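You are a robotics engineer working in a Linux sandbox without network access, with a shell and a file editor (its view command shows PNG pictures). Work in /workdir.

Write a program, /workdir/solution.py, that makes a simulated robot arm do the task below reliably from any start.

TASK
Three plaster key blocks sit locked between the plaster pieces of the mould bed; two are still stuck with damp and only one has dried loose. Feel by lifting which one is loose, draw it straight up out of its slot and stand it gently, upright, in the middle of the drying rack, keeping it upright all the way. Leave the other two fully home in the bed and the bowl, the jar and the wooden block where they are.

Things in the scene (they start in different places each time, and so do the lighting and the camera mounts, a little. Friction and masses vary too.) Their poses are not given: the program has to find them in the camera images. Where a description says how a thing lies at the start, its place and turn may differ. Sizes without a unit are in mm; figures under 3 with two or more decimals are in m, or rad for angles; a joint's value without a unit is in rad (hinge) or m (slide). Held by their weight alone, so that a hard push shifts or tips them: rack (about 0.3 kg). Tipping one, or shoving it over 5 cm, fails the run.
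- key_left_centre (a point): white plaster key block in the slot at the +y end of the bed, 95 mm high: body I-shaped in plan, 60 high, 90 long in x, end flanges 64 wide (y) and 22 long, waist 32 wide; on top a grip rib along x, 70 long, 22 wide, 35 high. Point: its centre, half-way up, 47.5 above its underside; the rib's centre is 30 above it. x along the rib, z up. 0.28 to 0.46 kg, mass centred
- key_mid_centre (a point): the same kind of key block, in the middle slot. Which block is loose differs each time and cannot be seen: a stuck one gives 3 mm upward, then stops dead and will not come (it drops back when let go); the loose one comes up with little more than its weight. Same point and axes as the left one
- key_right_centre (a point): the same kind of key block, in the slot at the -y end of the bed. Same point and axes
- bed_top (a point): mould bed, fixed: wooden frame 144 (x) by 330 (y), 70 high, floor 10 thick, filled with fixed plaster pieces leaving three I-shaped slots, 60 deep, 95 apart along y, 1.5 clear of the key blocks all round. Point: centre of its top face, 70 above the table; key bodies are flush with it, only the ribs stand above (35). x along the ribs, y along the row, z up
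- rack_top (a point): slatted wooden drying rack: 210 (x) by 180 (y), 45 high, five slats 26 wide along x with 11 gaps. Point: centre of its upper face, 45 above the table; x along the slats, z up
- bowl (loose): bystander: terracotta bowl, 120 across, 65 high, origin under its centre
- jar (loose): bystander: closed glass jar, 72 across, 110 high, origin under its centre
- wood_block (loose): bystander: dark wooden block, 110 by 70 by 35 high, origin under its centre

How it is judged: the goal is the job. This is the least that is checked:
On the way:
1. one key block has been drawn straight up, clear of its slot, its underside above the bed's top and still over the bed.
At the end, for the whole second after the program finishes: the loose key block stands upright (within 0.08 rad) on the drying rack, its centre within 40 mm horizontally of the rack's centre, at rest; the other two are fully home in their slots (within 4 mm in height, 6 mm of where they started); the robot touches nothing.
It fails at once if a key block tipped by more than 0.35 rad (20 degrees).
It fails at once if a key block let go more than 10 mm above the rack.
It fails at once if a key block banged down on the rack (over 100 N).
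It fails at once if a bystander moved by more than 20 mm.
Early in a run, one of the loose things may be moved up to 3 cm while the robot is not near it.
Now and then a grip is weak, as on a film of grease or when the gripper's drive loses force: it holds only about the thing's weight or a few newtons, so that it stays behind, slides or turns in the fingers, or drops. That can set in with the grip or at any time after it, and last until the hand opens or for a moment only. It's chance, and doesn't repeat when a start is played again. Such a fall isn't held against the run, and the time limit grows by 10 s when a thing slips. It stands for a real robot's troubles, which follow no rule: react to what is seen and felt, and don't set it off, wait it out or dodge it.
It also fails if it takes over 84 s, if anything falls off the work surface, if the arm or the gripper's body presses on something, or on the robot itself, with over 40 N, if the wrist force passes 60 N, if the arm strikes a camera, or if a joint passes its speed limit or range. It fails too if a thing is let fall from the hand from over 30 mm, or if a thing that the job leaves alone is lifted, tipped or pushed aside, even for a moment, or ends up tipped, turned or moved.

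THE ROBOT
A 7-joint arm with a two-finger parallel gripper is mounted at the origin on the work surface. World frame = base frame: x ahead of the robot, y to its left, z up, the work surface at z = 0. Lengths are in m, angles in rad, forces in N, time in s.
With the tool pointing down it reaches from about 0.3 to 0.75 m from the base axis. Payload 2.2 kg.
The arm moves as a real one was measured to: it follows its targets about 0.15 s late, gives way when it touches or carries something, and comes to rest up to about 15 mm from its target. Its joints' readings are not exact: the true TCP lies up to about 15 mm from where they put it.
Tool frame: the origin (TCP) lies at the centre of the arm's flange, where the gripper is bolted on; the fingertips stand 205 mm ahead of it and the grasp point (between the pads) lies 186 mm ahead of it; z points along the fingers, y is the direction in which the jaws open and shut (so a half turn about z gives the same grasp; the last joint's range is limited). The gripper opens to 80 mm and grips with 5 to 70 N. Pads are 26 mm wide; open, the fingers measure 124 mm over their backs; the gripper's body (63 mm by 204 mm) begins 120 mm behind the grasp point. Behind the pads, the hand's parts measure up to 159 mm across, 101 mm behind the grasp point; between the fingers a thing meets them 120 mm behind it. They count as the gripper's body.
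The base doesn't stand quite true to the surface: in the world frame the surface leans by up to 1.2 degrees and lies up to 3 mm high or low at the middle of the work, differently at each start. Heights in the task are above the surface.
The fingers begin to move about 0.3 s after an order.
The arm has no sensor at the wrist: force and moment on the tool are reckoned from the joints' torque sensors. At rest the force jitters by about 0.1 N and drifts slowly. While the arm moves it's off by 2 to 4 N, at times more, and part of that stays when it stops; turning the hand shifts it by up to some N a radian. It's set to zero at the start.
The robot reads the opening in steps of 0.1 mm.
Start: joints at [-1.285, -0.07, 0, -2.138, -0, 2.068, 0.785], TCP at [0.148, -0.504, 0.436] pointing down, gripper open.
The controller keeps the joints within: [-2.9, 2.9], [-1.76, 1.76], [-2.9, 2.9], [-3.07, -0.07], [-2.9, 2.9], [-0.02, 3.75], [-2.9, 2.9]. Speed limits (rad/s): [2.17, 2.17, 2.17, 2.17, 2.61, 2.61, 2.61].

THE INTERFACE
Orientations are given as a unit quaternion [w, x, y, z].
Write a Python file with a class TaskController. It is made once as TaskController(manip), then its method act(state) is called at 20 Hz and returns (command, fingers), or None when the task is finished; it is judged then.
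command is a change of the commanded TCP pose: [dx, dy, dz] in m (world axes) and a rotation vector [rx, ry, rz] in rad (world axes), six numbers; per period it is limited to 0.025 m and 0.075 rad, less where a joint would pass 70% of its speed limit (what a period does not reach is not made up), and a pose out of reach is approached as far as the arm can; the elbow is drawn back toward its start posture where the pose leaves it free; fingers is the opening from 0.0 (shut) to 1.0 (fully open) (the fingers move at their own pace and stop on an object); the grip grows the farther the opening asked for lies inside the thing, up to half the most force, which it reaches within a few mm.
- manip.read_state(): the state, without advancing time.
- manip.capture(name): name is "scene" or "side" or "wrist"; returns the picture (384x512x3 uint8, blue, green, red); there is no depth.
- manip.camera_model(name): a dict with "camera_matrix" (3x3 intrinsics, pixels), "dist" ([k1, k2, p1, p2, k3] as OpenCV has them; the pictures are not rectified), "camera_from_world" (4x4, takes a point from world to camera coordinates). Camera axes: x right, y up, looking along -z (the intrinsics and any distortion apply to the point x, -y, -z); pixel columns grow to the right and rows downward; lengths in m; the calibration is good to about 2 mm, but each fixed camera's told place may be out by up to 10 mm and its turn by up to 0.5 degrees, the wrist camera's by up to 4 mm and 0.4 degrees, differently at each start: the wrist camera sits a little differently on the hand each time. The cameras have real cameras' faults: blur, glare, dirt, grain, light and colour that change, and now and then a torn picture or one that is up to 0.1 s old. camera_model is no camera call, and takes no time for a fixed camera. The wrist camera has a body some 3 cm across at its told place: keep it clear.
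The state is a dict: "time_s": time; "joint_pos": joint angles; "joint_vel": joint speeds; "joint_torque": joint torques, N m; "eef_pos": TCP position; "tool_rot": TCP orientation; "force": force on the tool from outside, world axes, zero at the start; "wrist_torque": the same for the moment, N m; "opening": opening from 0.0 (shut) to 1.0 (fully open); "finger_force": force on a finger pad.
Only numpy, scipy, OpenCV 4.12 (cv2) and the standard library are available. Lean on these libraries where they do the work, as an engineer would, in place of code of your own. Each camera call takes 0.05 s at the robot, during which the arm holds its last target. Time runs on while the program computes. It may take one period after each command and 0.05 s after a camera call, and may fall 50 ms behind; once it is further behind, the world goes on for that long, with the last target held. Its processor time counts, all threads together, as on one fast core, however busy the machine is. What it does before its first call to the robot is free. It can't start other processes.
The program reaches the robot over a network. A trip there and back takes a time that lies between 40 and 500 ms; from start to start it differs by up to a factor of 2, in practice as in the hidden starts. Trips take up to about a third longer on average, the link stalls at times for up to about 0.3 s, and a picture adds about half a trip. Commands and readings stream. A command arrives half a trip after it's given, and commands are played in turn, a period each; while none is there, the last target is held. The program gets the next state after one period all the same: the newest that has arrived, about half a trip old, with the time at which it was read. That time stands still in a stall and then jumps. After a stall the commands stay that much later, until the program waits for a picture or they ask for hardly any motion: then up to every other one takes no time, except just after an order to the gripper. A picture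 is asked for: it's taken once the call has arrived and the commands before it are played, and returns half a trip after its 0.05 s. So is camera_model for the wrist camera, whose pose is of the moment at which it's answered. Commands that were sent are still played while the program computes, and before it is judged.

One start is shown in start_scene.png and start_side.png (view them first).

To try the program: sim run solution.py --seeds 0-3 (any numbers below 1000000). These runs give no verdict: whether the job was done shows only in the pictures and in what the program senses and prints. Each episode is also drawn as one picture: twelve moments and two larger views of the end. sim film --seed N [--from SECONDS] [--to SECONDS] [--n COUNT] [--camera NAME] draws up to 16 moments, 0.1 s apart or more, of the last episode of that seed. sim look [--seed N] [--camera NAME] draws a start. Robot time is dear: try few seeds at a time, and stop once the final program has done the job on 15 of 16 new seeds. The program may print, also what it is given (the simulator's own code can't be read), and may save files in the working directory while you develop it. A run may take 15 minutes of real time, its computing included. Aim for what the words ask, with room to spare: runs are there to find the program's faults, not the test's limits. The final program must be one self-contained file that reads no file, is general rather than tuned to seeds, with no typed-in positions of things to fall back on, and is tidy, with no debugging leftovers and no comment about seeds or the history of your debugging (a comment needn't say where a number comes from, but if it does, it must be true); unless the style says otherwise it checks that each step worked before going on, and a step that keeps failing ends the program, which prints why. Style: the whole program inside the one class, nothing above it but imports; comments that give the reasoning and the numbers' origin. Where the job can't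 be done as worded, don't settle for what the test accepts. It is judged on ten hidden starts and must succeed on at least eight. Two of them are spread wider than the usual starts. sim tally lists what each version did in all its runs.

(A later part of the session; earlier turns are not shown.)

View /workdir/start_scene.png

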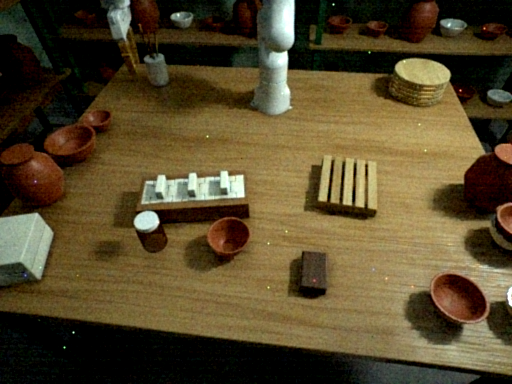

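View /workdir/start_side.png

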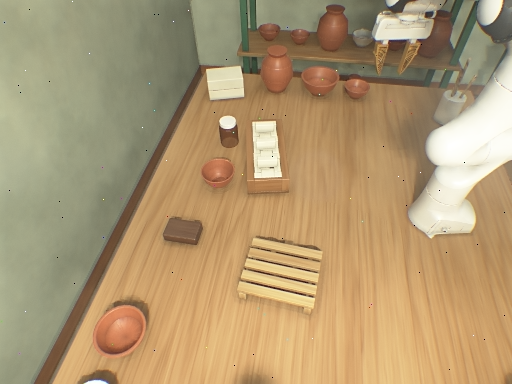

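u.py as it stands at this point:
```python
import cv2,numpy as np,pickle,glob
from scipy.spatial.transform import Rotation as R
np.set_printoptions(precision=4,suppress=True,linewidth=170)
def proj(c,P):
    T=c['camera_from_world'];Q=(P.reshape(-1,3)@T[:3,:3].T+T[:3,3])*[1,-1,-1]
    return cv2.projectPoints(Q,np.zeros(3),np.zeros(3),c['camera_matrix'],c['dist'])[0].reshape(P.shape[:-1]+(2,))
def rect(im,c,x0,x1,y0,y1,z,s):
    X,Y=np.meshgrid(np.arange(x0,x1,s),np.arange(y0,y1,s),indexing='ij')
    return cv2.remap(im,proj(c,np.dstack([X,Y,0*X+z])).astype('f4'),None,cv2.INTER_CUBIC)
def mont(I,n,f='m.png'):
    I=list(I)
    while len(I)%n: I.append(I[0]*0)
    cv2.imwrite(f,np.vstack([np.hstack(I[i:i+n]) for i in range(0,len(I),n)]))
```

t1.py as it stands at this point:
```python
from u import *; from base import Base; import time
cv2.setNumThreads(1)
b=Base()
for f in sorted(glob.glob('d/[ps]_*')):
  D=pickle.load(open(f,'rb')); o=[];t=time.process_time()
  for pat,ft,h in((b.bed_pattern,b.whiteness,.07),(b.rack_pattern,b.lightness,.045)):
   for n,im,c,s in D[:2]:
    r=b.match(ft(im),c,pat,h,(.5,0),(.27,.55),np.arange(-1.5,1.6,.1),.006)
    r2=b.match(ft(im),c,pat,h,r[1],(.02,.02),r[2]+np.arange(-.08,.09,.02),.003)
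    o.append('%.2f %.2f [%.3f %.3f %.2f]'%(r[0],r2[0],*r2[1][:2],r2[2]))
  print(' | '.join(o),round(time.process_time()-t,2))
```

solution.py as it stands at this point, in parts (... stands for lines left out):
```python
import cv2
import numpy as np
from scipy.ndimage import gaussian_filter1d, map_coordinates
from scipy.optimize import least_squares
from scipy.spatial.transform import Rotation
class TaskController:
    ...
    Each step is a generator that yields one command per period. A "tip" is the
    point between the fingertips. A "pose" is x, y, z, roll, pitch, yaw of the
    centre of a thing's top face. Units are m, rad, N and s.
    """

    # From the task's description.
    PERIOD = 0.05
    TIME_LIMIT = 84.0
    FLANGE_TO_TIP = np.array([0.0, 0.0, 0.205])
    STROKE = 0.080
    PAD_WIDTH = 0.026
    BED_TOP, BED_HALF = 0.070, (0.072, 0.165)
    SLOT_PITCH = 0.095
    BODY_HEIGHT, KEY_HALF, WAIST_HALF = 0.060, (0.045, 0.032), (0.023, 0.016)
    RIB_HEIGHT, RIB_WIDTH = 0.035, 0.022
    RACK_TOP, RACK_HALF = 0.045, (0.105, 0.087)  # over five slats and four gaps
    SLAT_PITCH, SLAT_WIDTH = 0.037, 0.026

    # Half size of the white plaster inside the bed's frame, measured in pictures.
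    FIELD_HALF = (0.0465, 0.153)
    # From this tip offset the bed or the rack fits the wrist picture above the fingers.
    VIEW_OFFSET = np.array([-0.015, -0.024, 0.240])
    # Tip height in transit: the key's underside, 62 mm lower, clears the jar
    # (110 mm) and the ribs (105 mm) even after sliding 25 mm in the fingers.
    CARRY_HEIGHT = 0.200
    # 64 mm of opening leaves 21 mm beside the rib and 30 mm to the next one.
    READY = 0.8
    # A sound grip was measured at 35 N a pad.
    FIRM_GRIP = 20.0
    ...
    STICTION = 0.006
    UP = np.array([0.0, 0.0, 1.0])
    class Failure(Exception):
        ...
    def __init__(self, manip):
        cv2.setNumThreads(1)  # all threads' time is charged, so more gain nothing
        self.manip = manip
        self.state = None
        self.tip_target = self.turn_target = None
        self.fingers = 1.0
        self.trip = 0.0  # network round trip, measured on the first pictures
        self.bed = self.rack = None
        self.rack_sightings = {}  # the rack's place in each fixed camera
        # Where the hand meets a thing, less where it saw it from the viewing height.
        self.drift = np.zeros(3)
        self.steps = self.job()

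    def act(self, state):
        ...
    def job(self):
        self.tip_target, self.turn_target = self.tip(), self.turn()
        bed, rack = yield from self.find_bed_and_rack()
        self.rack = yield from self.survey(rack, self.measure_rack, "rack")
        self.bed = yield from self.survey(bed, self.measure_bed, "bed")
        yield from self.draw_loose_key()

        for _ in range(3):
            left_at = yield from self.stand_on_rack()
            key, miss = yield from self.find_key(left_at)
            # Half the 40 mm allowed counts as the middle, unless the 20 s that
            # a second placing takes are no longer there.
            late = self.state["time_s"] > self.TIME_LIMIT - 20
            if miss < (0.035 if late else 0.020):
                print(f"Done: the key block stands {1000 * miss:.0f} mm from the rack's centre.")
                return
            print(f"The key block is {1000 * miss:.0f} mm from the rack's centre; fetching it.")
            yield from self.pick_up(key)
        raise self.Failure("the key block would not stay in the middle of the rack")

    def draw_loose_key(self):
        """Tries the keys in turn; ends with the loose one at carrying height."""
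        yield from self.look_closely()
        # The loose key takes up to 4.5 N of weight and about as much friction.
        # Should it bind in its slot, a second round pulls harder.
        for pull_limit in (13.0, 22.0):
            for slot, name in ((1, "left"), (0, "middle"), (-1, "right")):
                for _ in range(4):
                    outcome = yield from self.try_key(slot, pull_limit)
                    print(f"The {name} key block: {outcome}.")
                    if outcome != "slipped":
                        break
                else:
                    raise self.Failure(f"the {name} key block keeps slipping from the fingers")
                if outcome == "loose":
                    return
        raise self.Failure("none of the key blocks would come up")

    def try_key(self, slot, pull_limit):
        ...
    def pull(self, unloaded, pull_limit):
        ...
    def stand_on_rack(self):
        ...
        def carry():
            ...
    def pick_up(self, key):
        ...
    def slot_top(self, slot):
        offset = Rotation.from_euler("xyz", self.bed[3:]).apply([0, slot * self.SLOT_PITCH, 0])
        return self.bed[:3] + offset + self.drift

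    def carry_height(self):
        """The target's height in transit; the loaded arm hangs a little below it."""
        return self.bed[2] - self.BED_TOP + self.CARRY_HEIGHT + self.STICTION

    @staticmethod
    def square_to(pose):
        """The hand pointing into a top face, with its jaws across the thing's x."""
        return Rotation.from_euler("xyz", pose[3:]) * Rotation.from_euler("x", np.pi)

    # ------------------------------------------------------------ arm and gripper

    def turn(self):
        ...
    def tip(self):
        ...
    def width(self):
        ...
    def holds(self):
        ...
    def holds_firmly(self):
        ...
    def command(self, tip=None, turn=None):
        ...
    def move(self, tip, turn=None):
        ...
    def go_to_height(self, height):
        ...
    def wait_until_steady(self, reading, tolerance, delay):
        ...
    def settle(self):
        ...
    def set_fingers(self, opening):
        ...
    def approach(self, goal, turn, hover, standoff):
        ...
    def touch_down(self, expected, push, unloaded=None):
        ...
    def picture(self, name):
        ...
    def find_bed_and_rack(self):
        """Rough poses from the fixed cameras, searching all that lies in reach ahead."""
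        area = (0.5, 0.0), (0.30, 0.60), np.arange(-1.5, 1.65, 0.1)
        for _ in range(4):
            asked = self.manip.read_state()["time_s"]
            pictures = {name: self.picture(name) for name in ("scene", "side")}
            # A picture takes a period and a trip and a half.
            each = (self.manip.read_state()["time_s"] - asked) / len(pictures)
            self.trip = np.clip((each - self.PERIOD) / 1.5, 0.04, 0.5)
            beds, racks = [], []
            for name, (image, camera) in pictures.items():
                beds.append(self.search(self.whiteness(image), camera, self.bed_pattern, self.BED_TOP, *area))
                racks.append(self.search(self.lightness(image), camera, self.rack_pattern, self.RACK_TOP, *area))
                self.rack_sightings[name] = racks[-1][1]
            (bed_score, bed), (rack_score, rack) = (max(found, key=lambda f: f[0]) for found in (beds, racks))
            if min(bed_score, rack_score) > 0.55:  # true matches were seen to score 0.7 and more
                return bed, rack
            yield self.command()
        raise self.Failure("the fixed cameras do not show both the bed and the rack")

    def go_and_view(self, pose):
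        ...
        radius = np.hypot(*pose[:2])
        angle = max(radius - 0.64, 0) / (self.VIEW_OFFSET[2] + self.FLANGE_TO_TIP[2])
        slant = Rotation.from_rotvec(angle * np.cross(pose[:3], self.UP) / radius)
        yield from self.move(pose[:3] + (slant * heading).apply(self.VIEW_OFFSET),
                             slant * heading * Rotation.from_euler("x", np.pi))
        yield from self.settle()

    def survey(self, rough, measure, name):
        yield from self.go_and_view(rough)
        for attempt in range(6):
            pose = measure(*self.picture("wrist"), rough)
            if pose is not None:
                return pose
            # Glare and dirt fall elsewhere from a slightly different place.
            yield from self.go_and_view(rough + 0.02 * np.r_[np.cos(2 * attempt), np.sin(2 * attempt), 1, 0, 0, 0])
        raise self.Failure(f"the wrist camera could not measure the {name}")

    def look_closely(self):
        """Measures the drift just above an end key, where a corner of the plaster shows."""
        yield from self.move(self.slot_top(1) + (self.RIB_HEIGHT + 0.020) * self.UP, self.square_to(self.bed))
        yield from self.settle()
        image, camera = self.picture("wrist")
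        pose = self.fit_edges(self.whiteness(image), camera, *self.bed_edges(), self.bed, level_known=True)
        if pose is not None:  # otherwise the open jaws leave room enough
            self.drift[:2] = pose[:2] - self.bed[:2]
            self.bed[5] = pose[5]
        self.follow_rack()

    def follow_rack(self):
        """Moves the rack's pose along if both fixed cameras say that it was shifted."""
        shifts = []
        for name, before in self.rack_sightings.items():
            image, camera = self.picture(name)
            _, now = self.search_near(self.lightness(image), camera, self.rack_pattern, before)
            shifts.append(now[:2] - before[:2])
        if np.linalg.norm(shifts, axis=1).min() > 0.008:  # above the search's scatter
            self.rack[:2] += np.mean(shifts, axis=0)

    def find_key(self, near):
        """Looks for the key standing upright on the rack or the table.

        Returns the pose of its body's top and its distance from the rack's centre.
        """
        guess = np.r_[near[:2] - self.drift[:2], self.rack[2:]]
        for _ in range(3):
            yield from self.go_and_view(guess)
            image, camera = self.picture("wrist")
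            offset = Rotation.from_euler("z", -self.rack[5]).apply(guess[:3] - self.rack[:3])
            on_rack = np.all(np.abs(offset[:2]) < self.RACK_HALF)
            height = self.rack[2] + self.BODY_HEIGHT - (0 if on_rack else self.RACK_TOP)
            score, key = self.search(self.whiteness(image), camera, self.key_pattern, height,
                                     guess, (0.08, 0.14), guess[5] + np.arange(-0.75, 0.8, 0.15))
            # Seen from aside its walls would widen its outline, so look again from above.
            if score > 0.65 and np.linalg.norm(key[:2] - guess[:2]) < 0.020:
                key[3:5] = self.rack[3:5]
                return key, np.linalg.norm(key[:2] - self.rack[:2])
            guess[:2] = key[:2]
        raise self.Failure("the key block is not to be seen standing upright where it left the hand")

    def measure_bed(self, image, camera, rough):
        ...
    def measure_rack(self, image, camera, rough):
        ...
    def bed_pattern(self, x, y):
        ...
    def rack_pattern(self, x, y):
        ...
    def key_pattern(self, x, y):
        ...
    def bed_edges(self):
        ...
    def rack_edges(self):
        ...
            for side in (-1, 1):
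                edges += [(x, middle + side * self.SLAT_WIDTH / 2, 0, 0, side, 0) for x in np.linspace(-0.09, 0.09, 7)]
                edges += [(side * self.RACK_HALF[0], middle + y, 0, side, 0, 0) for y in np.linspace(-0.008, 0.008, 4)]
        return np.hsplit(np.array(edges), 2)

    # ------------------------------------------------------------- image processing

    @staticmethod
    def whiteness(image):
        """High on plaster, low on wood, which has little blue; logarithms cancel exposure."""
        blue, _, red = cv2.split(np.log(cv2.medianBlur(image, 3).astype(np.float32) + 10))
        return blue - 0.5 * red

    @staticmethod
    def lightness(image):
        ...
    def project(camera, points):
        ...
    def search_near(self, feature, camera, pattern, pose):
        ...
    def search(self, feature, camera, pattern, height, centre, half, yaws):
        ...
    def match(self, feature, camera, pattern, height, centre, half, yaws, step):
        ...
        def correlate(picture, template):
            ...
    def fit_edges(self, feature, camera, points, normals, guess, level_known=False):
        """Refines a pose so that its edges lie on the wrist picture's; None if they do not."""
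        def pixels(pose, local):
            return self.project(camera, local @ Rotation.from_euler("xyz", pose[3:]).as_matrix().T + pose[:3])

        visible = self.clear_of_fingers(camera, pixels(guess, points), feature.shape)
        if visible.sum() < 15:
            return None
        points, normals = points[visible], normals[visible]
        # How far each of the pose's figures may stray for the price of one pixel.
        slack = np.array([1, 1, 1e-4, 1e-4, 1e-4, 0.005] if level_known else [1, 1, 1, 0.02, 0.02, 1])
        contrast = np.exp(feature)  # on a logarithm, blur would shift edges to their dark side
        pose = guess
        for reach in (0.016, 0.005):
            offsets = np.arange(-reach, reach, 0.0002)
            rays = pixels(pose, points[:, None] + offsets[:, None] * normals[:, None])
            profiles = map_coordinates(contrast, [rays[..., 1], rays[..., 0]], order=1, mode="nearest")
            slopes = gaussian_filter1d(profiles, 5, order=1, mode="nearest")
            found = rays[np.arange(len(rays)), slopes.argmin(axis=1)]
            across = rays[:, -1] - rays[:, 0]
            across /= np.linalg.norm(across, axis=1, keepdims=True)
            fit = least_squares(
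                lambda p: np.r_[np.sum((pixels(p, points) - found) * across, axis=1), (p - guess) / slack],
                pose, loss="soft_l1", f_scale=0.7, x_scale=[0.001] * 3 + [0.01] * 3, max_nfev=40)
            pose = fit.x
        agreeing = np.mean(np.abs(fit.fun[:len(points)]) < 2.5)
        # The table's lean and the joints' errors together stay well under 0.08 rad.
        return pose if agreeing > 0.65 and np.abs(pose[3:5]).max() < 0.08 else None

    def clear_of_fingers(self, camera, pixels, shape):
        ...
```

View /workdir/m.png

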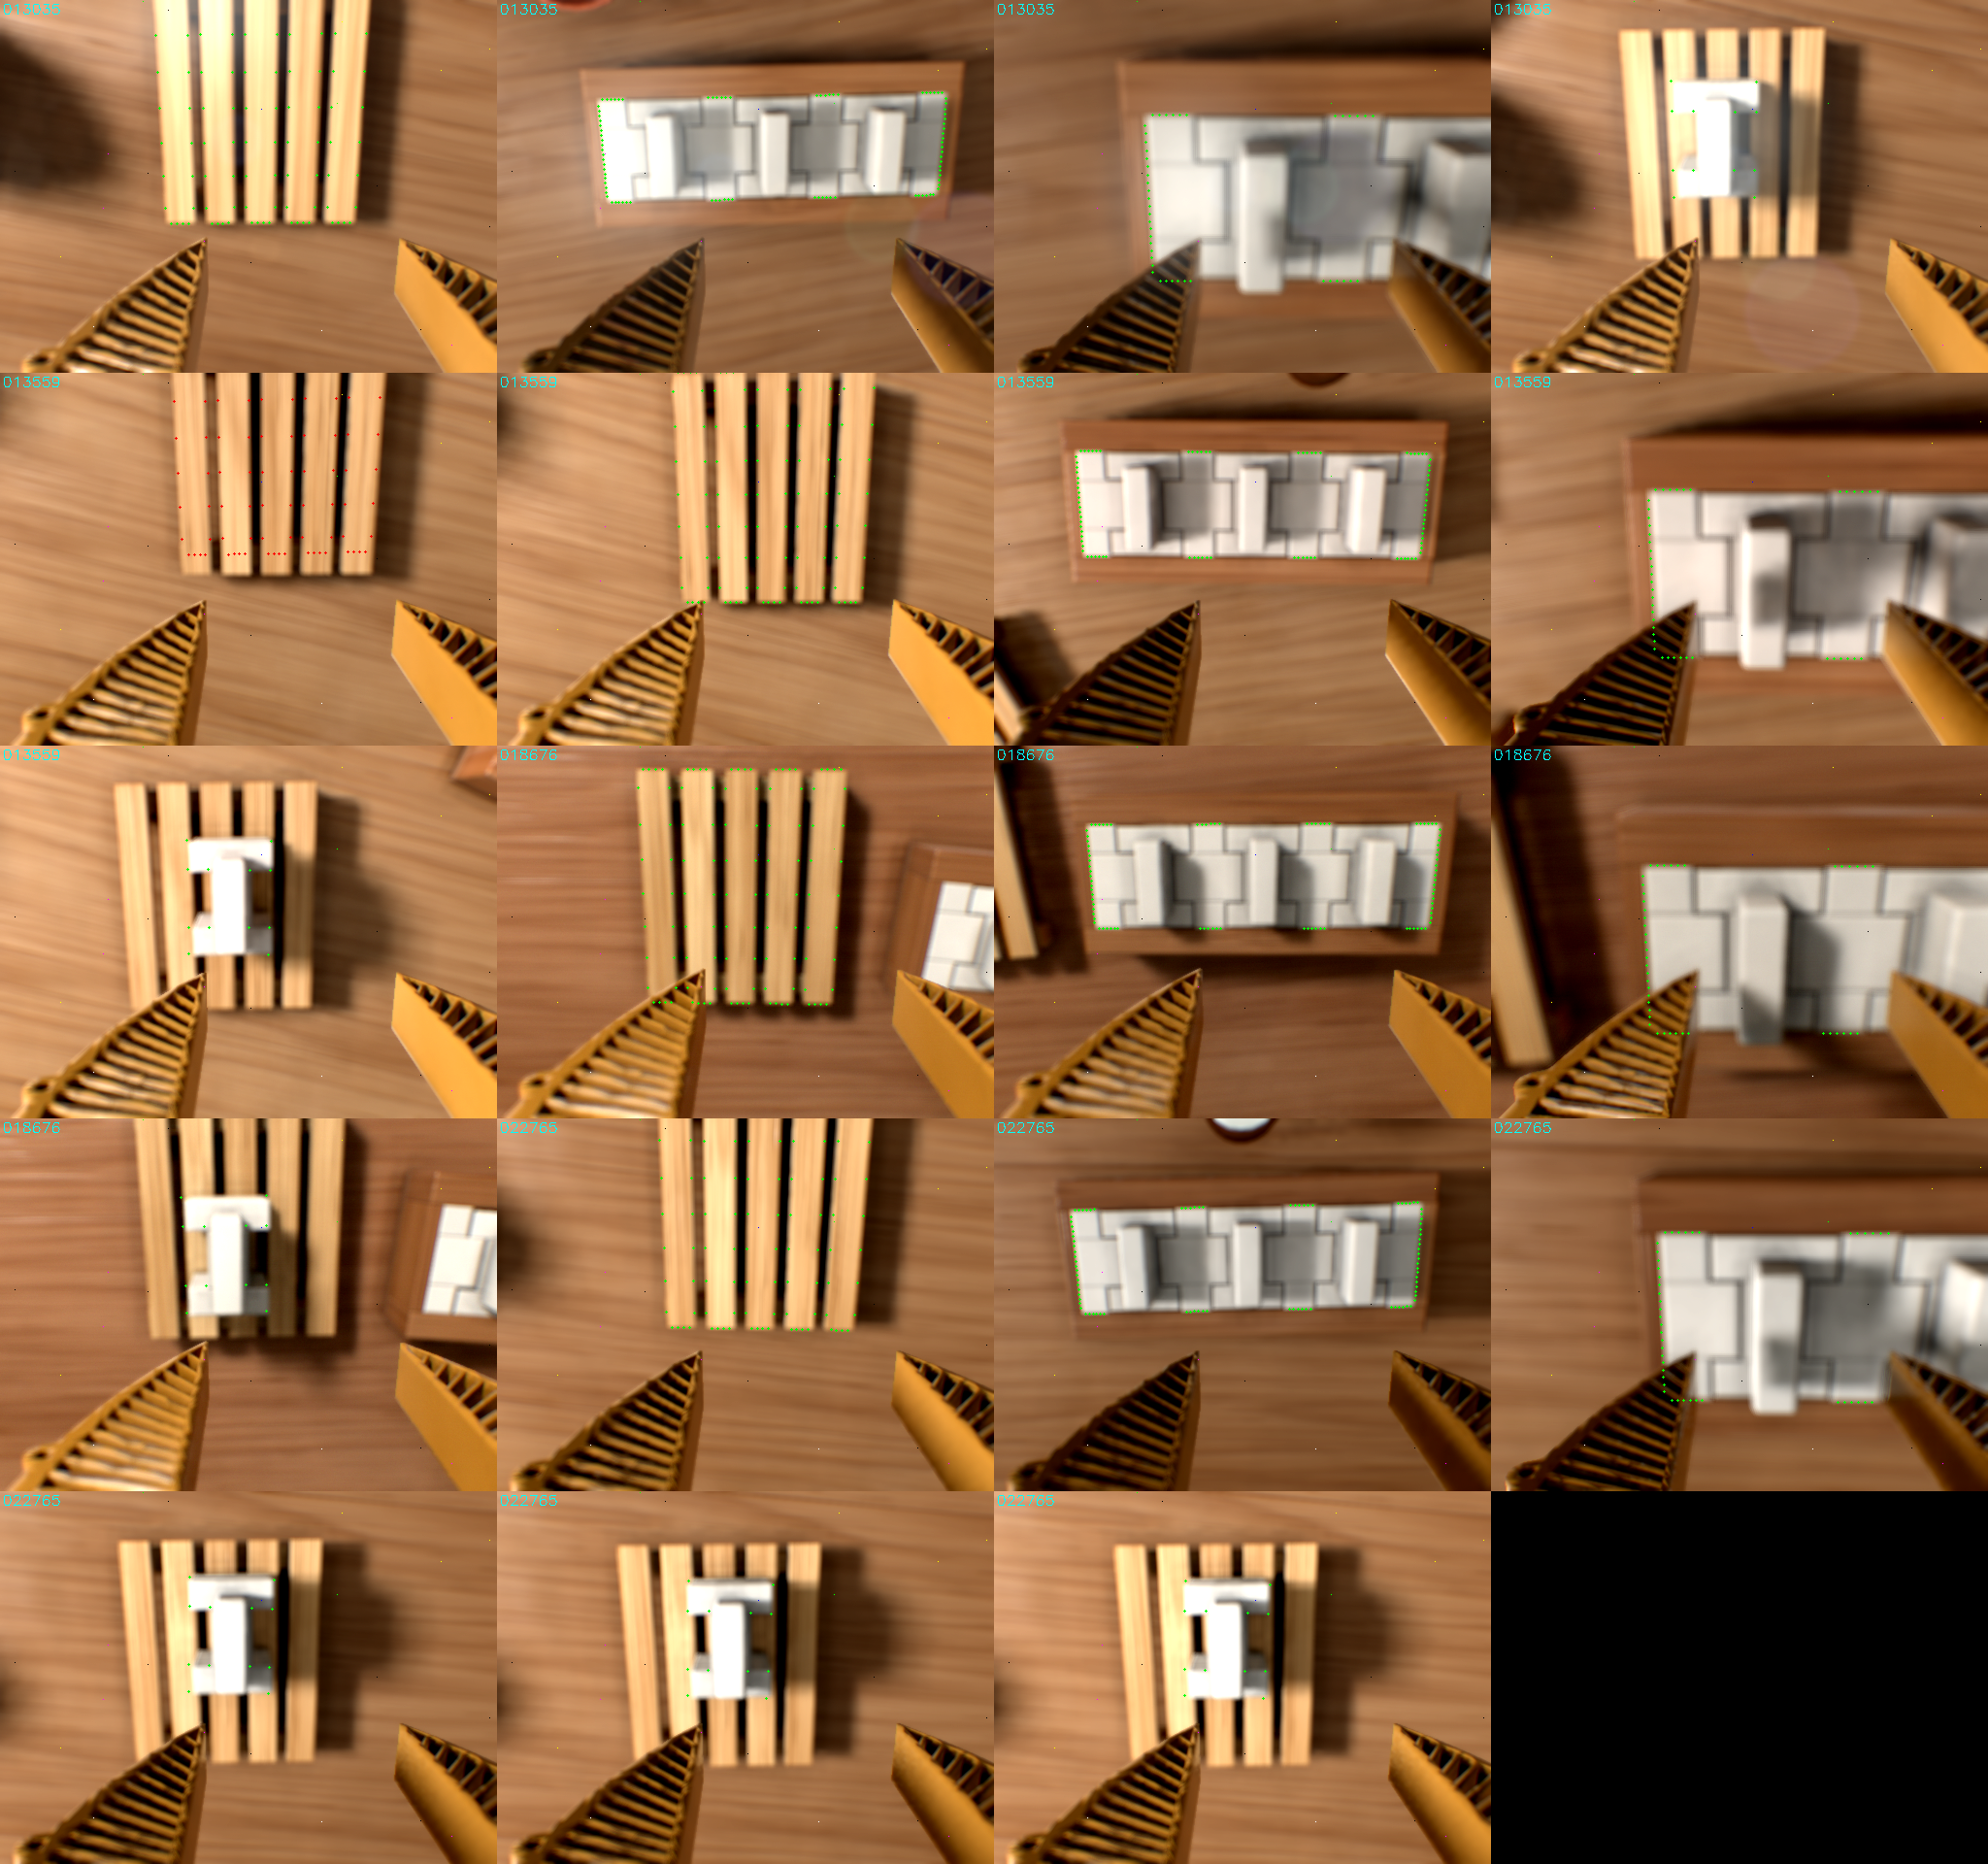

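```bash
cd /workdir; cat > t2.py <<'E'
from u import *; from solution import TaskController as T
b=T(None);I=[]
for f in sorted(glob.glob('d/r_*')):
  D,L,E=pickle.load(open(f,'rb')); print(f)
  for nm in('scene','side'):
    P=[d for d in D if d[0]==nm]
    for n,im,c,s in P:
      r=b.search(b.lightness(im),c,b.rack_pattern,.045,(.5,0),(.3,.6),np.arange(-.5,.5,.1)); print(n,s['time_s'],r)
      I.append(rect(im,c,.25,.75,.05,.55,.045,.0015))
  n,im,c,s=D[-1]; b.state=s; k=E[-1][2]
  print('final rack',b.measure_rack(im,c,k-[0,0,.06,0,0,0]))
  B,G,Rr=cv2.split(np.log(cv2.medianBlur(im,3).astype('f4')+10))
  for ft in (B-.5*Rr,B-.8*Rr,B-Rr,(np.exp(B)-.6*np.exp(Rr))/100): print(b.search(ft,c,b.key_pattern,k[2],k,(.08,.14),k[5]+np.arange(-.75,.8,.15)))
mont(I,4)
E
python3 t2.py
```

View /workdir/m.png

View /workdir/pics/film_18_3.png

```text
d/r_1799215013035.pkl
scene 0.0 (0.8905367255210876, array([0.485, 0.384, 0.045, 0.   , 0.   , 0.2  ]))
scene 10.5667 (0.8749691247940063, array([0.494, 0.393, 0.045, 0.   , 0.   , 0.225]))
side 0.0 (0.7740595936775208, array([0.5  , 0.384, 0.045, 0.   , 0.   , 0.2  ]))
side 10.5667 (0.7863452434539795, array([0.518, 0.396, 0.045, 0.   , 0.   , 0.2  ]))
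final rack [ 0.5151  0.376   0.0555 -0.0031 -0.0184  0.2062]
(0.8068836331367493, array([0.5313, 0.3864, 0.117 , 0.    , 0.    , 0.1831]))
(0.8291990160942078, array([0.5313, 0.3834, 0.117 , 0.    , 0.    , 0.1831]))
(0.7948847413063049, array([0.5313, 0.3834, 0.117 , 0.    , 0.    , 0.2081]))
(0.8803184032440186, array([0.5313, 0.3864, 0.117 , 0.    , 0.    , 0.1831]))
d/r_1799215013559.pkl
scene 0.0 (0.879190981388092, array([0.404, 0.261, 0.045, 0.   , 0.   , 0.25 ]))
scene 10.7333 (0.8631725311279297, array([0.422, 0.252, 0.045, 0.   , 0.   , 0.25 ]))
side 0.0 (0.7888021469116211, array([0.413, 0.258, 0.045, 0.   , 0.   , 0.275]))
side 10.7333 (0.7712977528572083, array([0.434, 0.252, 0.045, 0.   , 0.   , 0.275]))
final rack [ 0.445   0.2401  0.0508 -0.0077 -0.0009  0.2663]
(0.6787413954734802, array([0.4622, 0.2336, 0.114 , 0.    , 0.    , 0.2434]))
(0.7185031771659851, array([0.4622, 0.2336, 0.114 , 0.    , 0.    , 0.2434]))
(0.69050532579422, array([0.4622, 0.2306, 0.114 , 0.    , 0.    , 0.2684]))
(0.8877211213111877, array([0.4622, 0.2336, 0.114 , 0.    , 0.    , 0.2434]))
d/r_1799215018676.pkl
scene 0.0 (0.8457365036010742, array([ 0.533,  0.264,  0.045,  0.   ,  0.   , -0.   ]))
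scene 8.95 (0.8474732041358948, array([ 0.509,  0.276,  0.045,  0.   ,  0.   , -0.   ]))
side 0.0 (0.717905580997467, array([ 0.536,  0.267,  0.045,  0.   ,  0.   , -0.   ]))
side 8.95 (0.7406346201896667, array([ 0.509,  0.279,  0.045,  0.   ,  0.   , -0.   ]))
final rack None
(0.7132928967475891, array([ 0.5059,  0.2826,  0.1133,  0.    ,  0.    , -0.    ]))
(0.7478134036064148, array([ 0.5029,  0.2826,  0.1133,  0.    ,  0.    , -0.    ]))
(0.7548558712005615, array([ 0.5029,  0.2796,  0.1133,  0.    ,  0.    , -0.025 ]))
(0.8956095576286316, array([ 0.5059,  0.2826,  0.1133,  0.    ,  0.    , -0.025 ]))
d/r_1799215022765.pkl
scene 0.0 (0.8152081966400146, array([0.479, 0.3  , 0.045, 0.   , 0.   , 0.1  ]))
scene 9.175 (0.830485999584198, array([0.509, 0.294, 0.045, 0.   , 0.   , 0.1  ]))
side 0.0 (0.7758932113647461, array([0.482, 0.306, 0.045, 0.   , 0.   , 0.075]))
side 9.175 (0.7638964056968689, array([0.503, 0.297, 0.045, 0.   , 0.   , 0.075]))
final rack [ 0.5154  0.2864  0.0499  0.0022 -0.0263  0.0967]
(0.6301857233047485, array([0.5465, 0.2816, 0.1116, 0.    , 0.    , 0.0487]))
(0.6801475286483765, array([0.5465, 0.2816, 0.1116, 0.    , 0.    , 0.0737]))
(0.6515191793441772, array([0.5465, 0.2816, 0.1116, 0.    , 0.    , 0.0737]))
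(0.8681877851486206, array([0.5465, 0.2816, 0.1116, 0.    , 0.    , 0.0737]))
```

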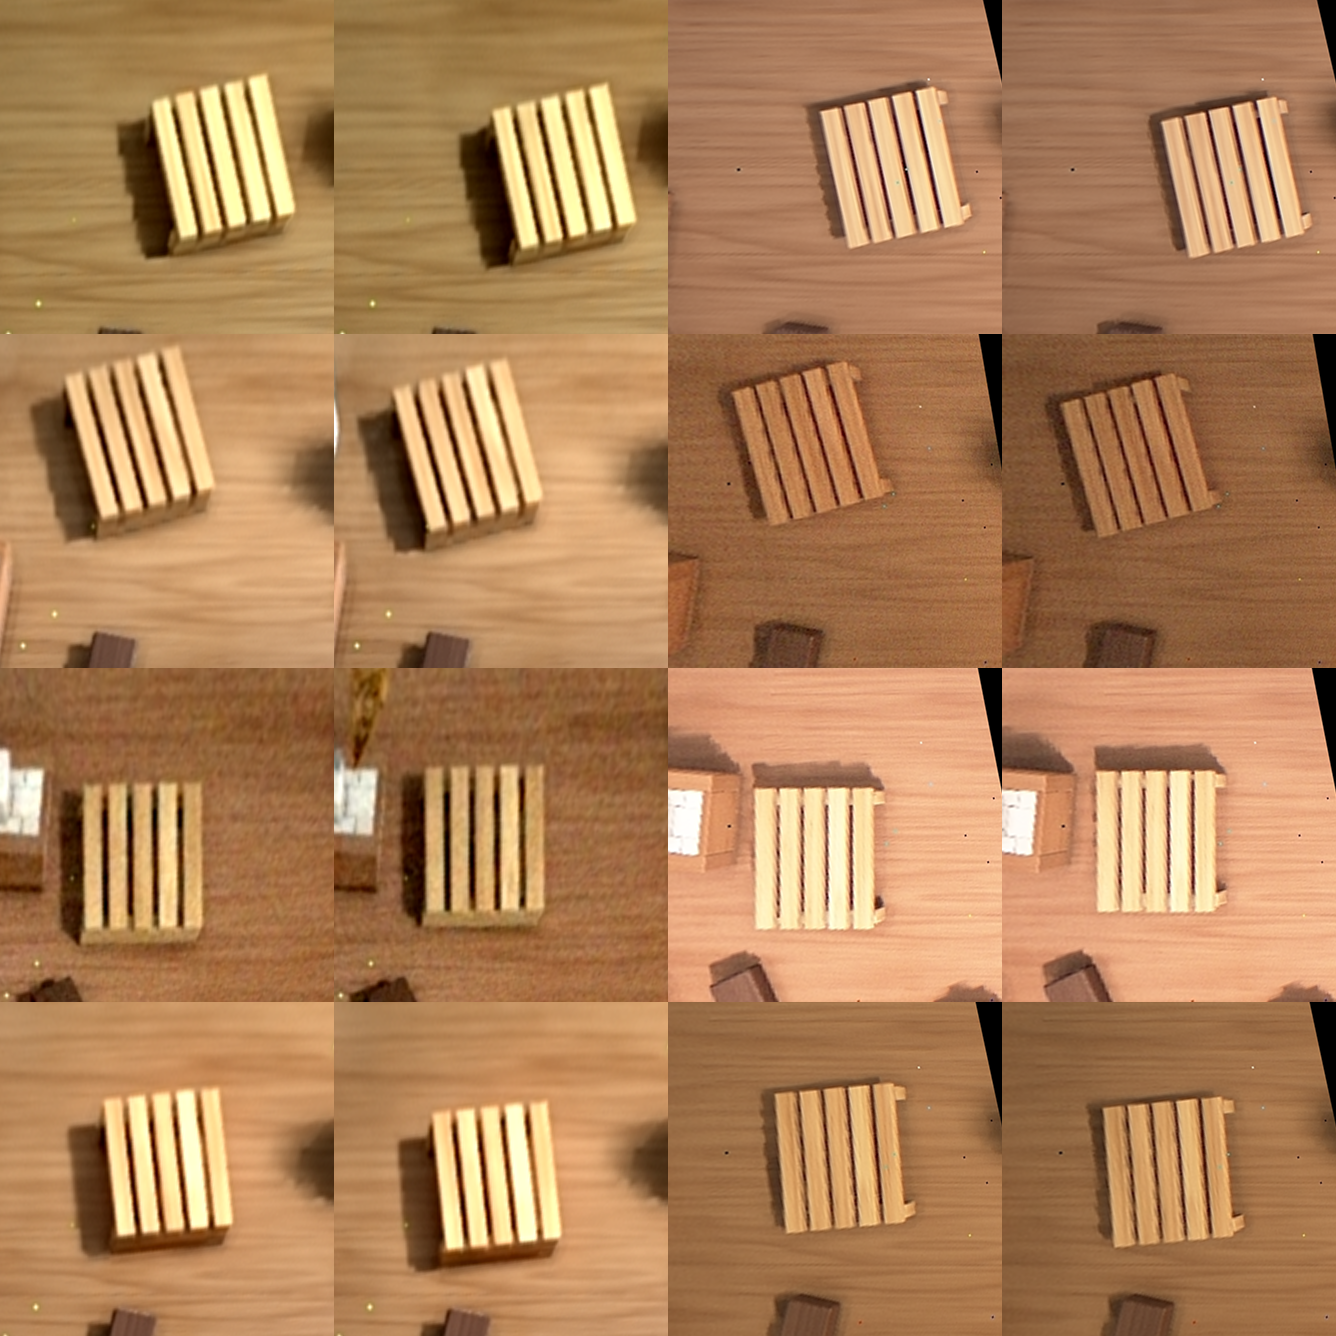

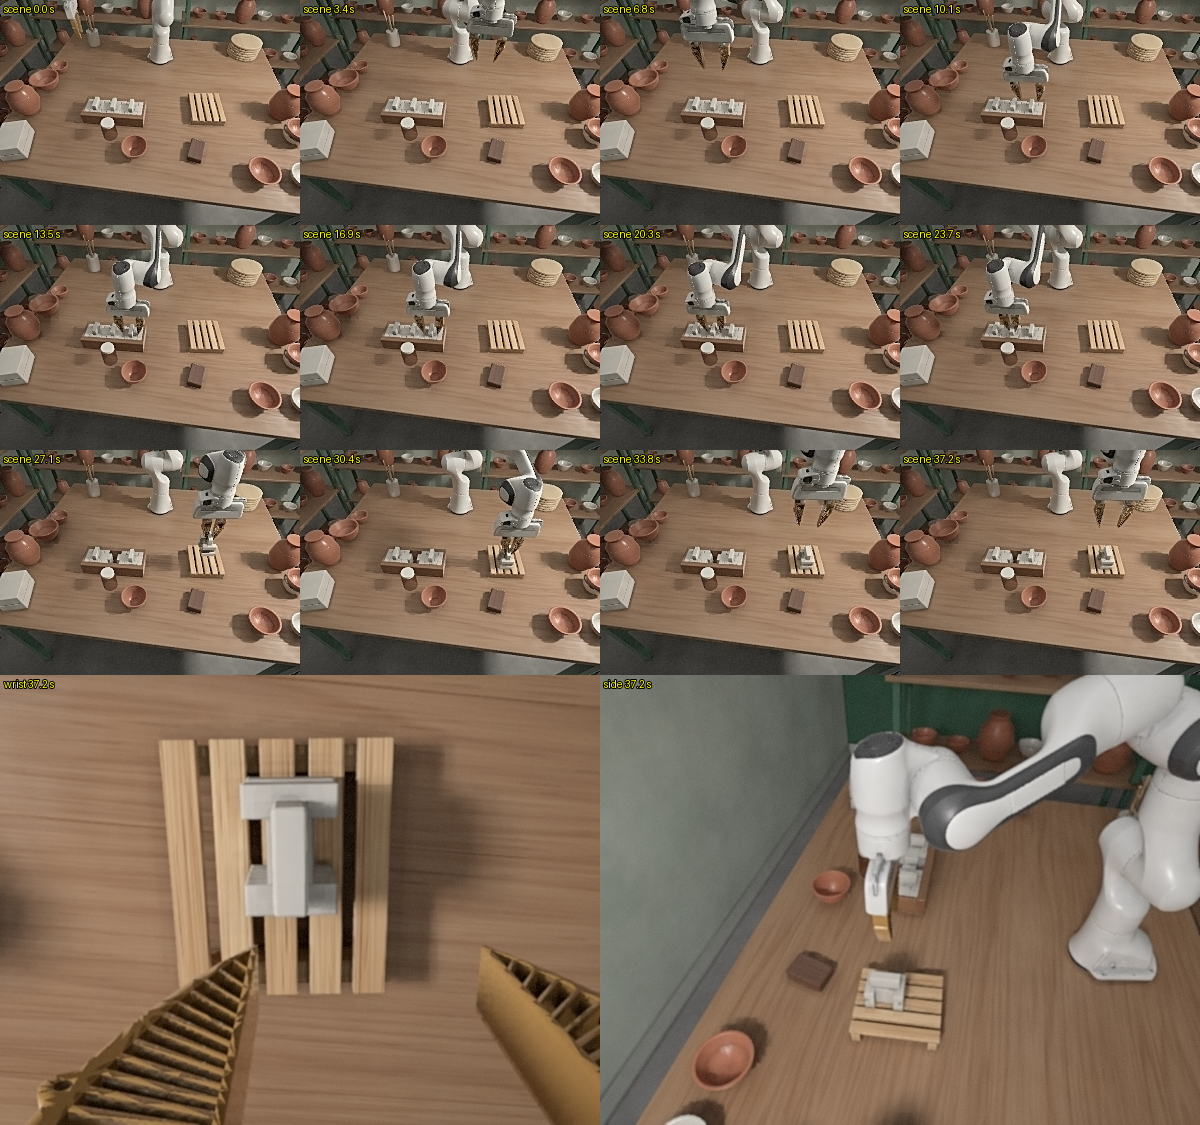

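```bash
cd /workdir; cat > ed1.py <<'E'
s=open('solution.py').read()
def rep(a,b):
    global s
    assert s.count(a)==1,a
    s=s.replace(a,b)
def between(a,b,new):
    global s
    i=s.index(a);j=s.index(b,i); s=s[:i]+new+s[j:]
rep("[-0.015, -0.024, 0.240]","[-0.005, -0.024, 0.240]")
rep('''"rack")
        self.bed =''','''"rack")
        self.rack_sightings = self.sight_rack()
        self.bed =''')
rep('''                self.rack_sightings[name] = racks[-1][1]
''','')
rep('''{name: self.picture(name) for name in ("scene", "side")}''','[self.picture(name) for name in self.FIXED_CAMERAS]')
rep("for name, (image, camera) in pictures.items():","for image, camera in pictures:")
rep("    TIME_LIMIT = 84.0\n",'    TIME_LIMIT = 84.0\n    FIXED_CAMERAS = ("scene", "side")\n')
rep('''            self.bed[5] = pose[5]
        self.follow_rack()
''','''            self.bed[5] = pose[5]
''')
rep('''(-1, "right")):
''','''(-1, "right")):
                self.follow_rack()
''')
between("    def survey(","    def look_closely",'''    def survey(self, rough, measure, name):
        """A thing's pose as the wrist camera sees it from the viewing height."""
        aside = np.zeros(6)
        for attempt in range(6):
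            yield from self.go_and_view(rough + aside)
            pose = measure(*self.picture("wrist"), rough)
            if pose is None:  # glare and dirt fall elsewhere from a slightly different place
                aside[:3] = 0.02 * np.array([np.cos(2 * attempt), np.sin(2 * attempt), 1])
            elif np.linalg.norm(pose[:2] - rough[:2]) > 0.025:  # an end may be out of the picture
                rough = pose
            else:
                return pose
        raise self.Failure(f"the wrist camera could not measure the {name}")

''')
between("    def follow_rack(","    def find_key",'''    def sight_rack(self):
        """The rack's place in each fixed camera that shows it well."""
        sightings = {}
        for name in self.FIXED_CAMERAS:
            image, camera = self.picture(name)
            score, pose = self.search_near(self.lightness(image), camera, self.rack_pattern, self.rack)
            if score > self.GOOD_MATCH:
                sightings[name] = pose[:2]
        return sightings

    def follow_rack(self):
        """Moves the rack's pose along if both fixed cameras saw it shift since its survey."""
        now = self.sight_rack()
        shifts = [now[name] - before for name, before in self.rack_sightings.items() if name in now]
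        # 8 mm is more than the search scatters on its 3 mm grid.
        if (len(shifts) == 2 and np.linalg.norm(shifts, axis=1).min() > 0.008
                and np.linalg.norm(shifts[0] - shifts[1]) < 0.015):
            self.rack[:2] += np.mean(shifts, axis=0)
            self.rack_sightings = now
            print("The rack was moved; following it.")

''')
rep("> 0.55:  # true matches were seen to score 0.7 and more","> self.GOOD_MATCH:")
rep("    UP = np","    # True matches of a pattern were seen to score about 0.7 and more.\n    GOOD_MATCH = 0.55\n    UP = np")
rep('''                key[3:5] = self.rack[3:5]
''','''                # The rack in the same picture is a check that owes nothing to the aiming.
                rack = self.measure_rack(image, camera, self.rack) if on_rack else None
                if rack is not None:
                    self.rack[:2] = rack[:2]
                key[3:5] = self.rack[3:5]
''')
between('''        """High on plaster''',"    @staticmethod\n    def project",'''        """High on plaster and low on wood, which has little blue, whatever the exposure."""
        return cv2.medianBlur(image, 3) @ np.float32([1, 0, -0.5]) / np.float32(image.mean() + 1)

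    @staticmethod
    def lightness(image):
        return cv2.cvtColor(image, cv2.COLOR_BGR2GRAY) / np.float32(image.mean() + 1)

''')
rep('''        contrast = np.exp(feature)  # on a logarithm, blur would shift edges to their dark side
''','')
rep("map_coordinates(contrast","map_coordinates(feature")
open('solution.py','w').write(s)
E
grep -q sight_rack solution.py || python3 ed1.py
cat > t3.py <<'E'
from u import *; from solution import TaskController as T
b=T(None)
for f in sorted(glob.glob('d/[ps]_*')):
  D=pickle.load(open(f,'rb')); o=[]
  for pat,ft,h in((b.bed_pattern,b.whiteness,.07),(b.rack_pattern,b.lightness,.045)):
   for n,im,c,s in D[:2]:
    q,p=b.search(ft(im),c,pat,h,(.5,0),(.3,.6),np.arange(-1.5,1.65,.1))
    o.append('%.2f [%.3f %.3f %.2f]'%(q,*p[:2],p[5]))
  print(' | '.join(o))
for f in sorted(glob.glob('d/r_*')):
  D,L,E=pickle.load(open(f,'rb')); print(f)
  for i,p,r,g in E:
    n,im,c,s=D[i]; b.state=s
    if len(p)==12: print('key',b.search(b.whiteness(im),c,b.key_pattern,g[2],g,(.08,.14),g[5]+np.arange(-.75,.8,.15)),b.measure_rack(im,c,rk))
    elif len(p)==88: print('bed',b.measure_bed(im,c,g),'false key %.2f'%b.search(b.whiteness(im),c,b.key_pattern,.06,g,(.08,.14),g[5]+np.arange(-.75,.8,.15))[0])
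    else: rk=g;print('rack',b.measure_rack(im,c,g))
E
python3 t3.py
```

```text
0.89 [0.446 -0.009 0.20] | 0.92 [0.437 -0.012 0.18] | 0.90 [0.434 0.369 0.08] | 0.91 [0.428 0.369 0.08]
0.84 [0.578 -0.192 0.03] | 0.95 [0.575 -0.195 0.03] | 0.87 [0.482 0.300 0.10] | 0.82 [0.485 0.306 0.08]
0.84 [0.623 -0.108 -0.17] | 0.93 [0.635 -0.105 -0.15] | 0.91 [0.404 0.261 0.25] | 0.82 [0.413 0.258 0.28]
0.85 [0.581 -0.150 -0.15] | 0.93 [0.590 -0.144 -0.17] | 0.92 [0.485 0.384 0.23] | 0.84 [0.500 0.384 0.20]
0.85 [0.467 -0.042 -0.07] | 0.94 [0.467 -0.033 -0.07] | 0.90 [0.533 0.264 0.00] | 0.78 [0.536 0.267 0.00]
0.75 [0.452 -0.051 -0.05] | 0.95 [0.455 -0.048 -0.05] | 0.90 [0.551 0.408 -0.05] | 0.82 [0.557 0.411 -0.05]
0.83 [0.602 -0.198 0.10] | 0.93 [0.605 -0.177 0.13] | 0.91 [0.380 0.345 -0.02] | 0.84 [0.380 0.354 0.00]
0.84 [0.533 -0.186 -0.10] | 0.95 [0.545 -0.186 -0.10] | 0.93 [0.431 0.210 -0.30] | 0.85 [0.452 0.204 -0.30]
0.85 [0.482 -0.102 0.10] | 0.96 [0.464 -0.117 0.13] | 0.85 [0.533 0.195 -0.25] | 0.82 [0.509 0.189 -0.25]
0.84 [0.656 -0.060 -0.15] | 0.94 [0.653 -0.054 -0.15] | 0.91 [0.569 0.258 0.23] | 0.83 [0.575 0.264 0.23]
0.85 [0.440 0.027 -0.15] | 0.94 [0.434 0.027 -0.12] | 0.86 [0.482 0.375 0.18] | 0.89 [0.464 0.384 0.18]
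0.87 [0.530 -0.231 -0.20] | 0.95 [0.545 -0.228 -0.17] | 0.90 [0.539 0.297 -0.25] | 0.82 [0.551 0.306 -0.25]
0.87 [0.536 -0.051 -0.10] | 0.95 [0.536 -0.057 -0.10] | 0.93 [0.509 0.288 0.03] | 0.87 [0.506 0.285 0.05]
d/r_1799215013035.pkl
rack [ 0.5167  0.3762  0.0571 -0.0043 -0.0084  0.2074]
bed [ 0.5753 -0.1815  0.0727 -0.0038  0.0158 -0.1679] false key 0.65
bed [ 0.5785 -0.1751  0.0766 -0.0025 -0.002  -0.1579] false key 0.52
key (0.8703218102455139, array([0.5313, 0.3864, 0.117 , 0.    , 0.    , 0.1831])) [ 0.5151  0.3759  0.0554  0.0014 -0.0166  0.2055]
d/r_1799215013559.pkl
rack None
rack [ 0.4454  0.241   0.054  -0.014   0.005   0.2684]
bed [ 0.6411 -0.1256  0.0766 -0.006   0.0141 -0.167 ] false key 0.69
bed [ 0.6444 -0.1203  0.0796 -0.0041 -0.0027 -0.1605] false key 0.52
key (0.8739157915115356, array([0.4622, 0.2336, 0.114 , 0.    , 0.    , 0.2434])) [ 0.445   0.2401  0.0508 -0.0092 -0.0013  0.2656]
d/r_1799215018676.pkl
rack [ 0.5242  0.2681  0.0532  0.0022 -0.0083 -0.0004]
bed [ 0.4744 -0.0541  0.0725  0.0062  0.0205 -0.09  ] false key 0.69
bed [ 0.4765 -0.0463  0.0739 -0.0001 -0.0003 -0.0798] false key 0.52
key (0.8856260180473328, array([ 0.5059,  0.2826,  0.1133,  0.    ,  0.    , -0.025 ])) [ 0.6012  0.2694  0.056  -0.0087 -0.0003  0.001 ]
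d/r_1799215022765.pkl
rack [ 0.5155  0.2879  0.0513 -0.0103 -0.0208  0.0988]
bed [ 0.5741 -0.2111  0.0741 -0.0051  0.0177  0.0306] false key 0.69
bed [ 0.5784 -0.2047  0.0762 -0.0033 -0.0019  0.0385] false key 0.51
key (0.8521111011505127, array([0.5465, 0.2816, 0.1116, 0.    , 0.    , 0.0737])) [ 0.5153  0.2862  0.05    0.0058 -0.027   0.0968]
key (0.8544842004776001, array([0.5465, 0.2816, 0.1116, 0.    , 0.    , 0.0737])) [ 0.5153  0.2861  0.0497  0.0067 -0.0264  0.0971]
key (0.8389852643013, array([0.5465, 0.2816, 0.1116, 0.    , 0.    , 0.0737])) [ 0.5154  0.2863  0.0499  0.0036 -0.027   0.0967]
```

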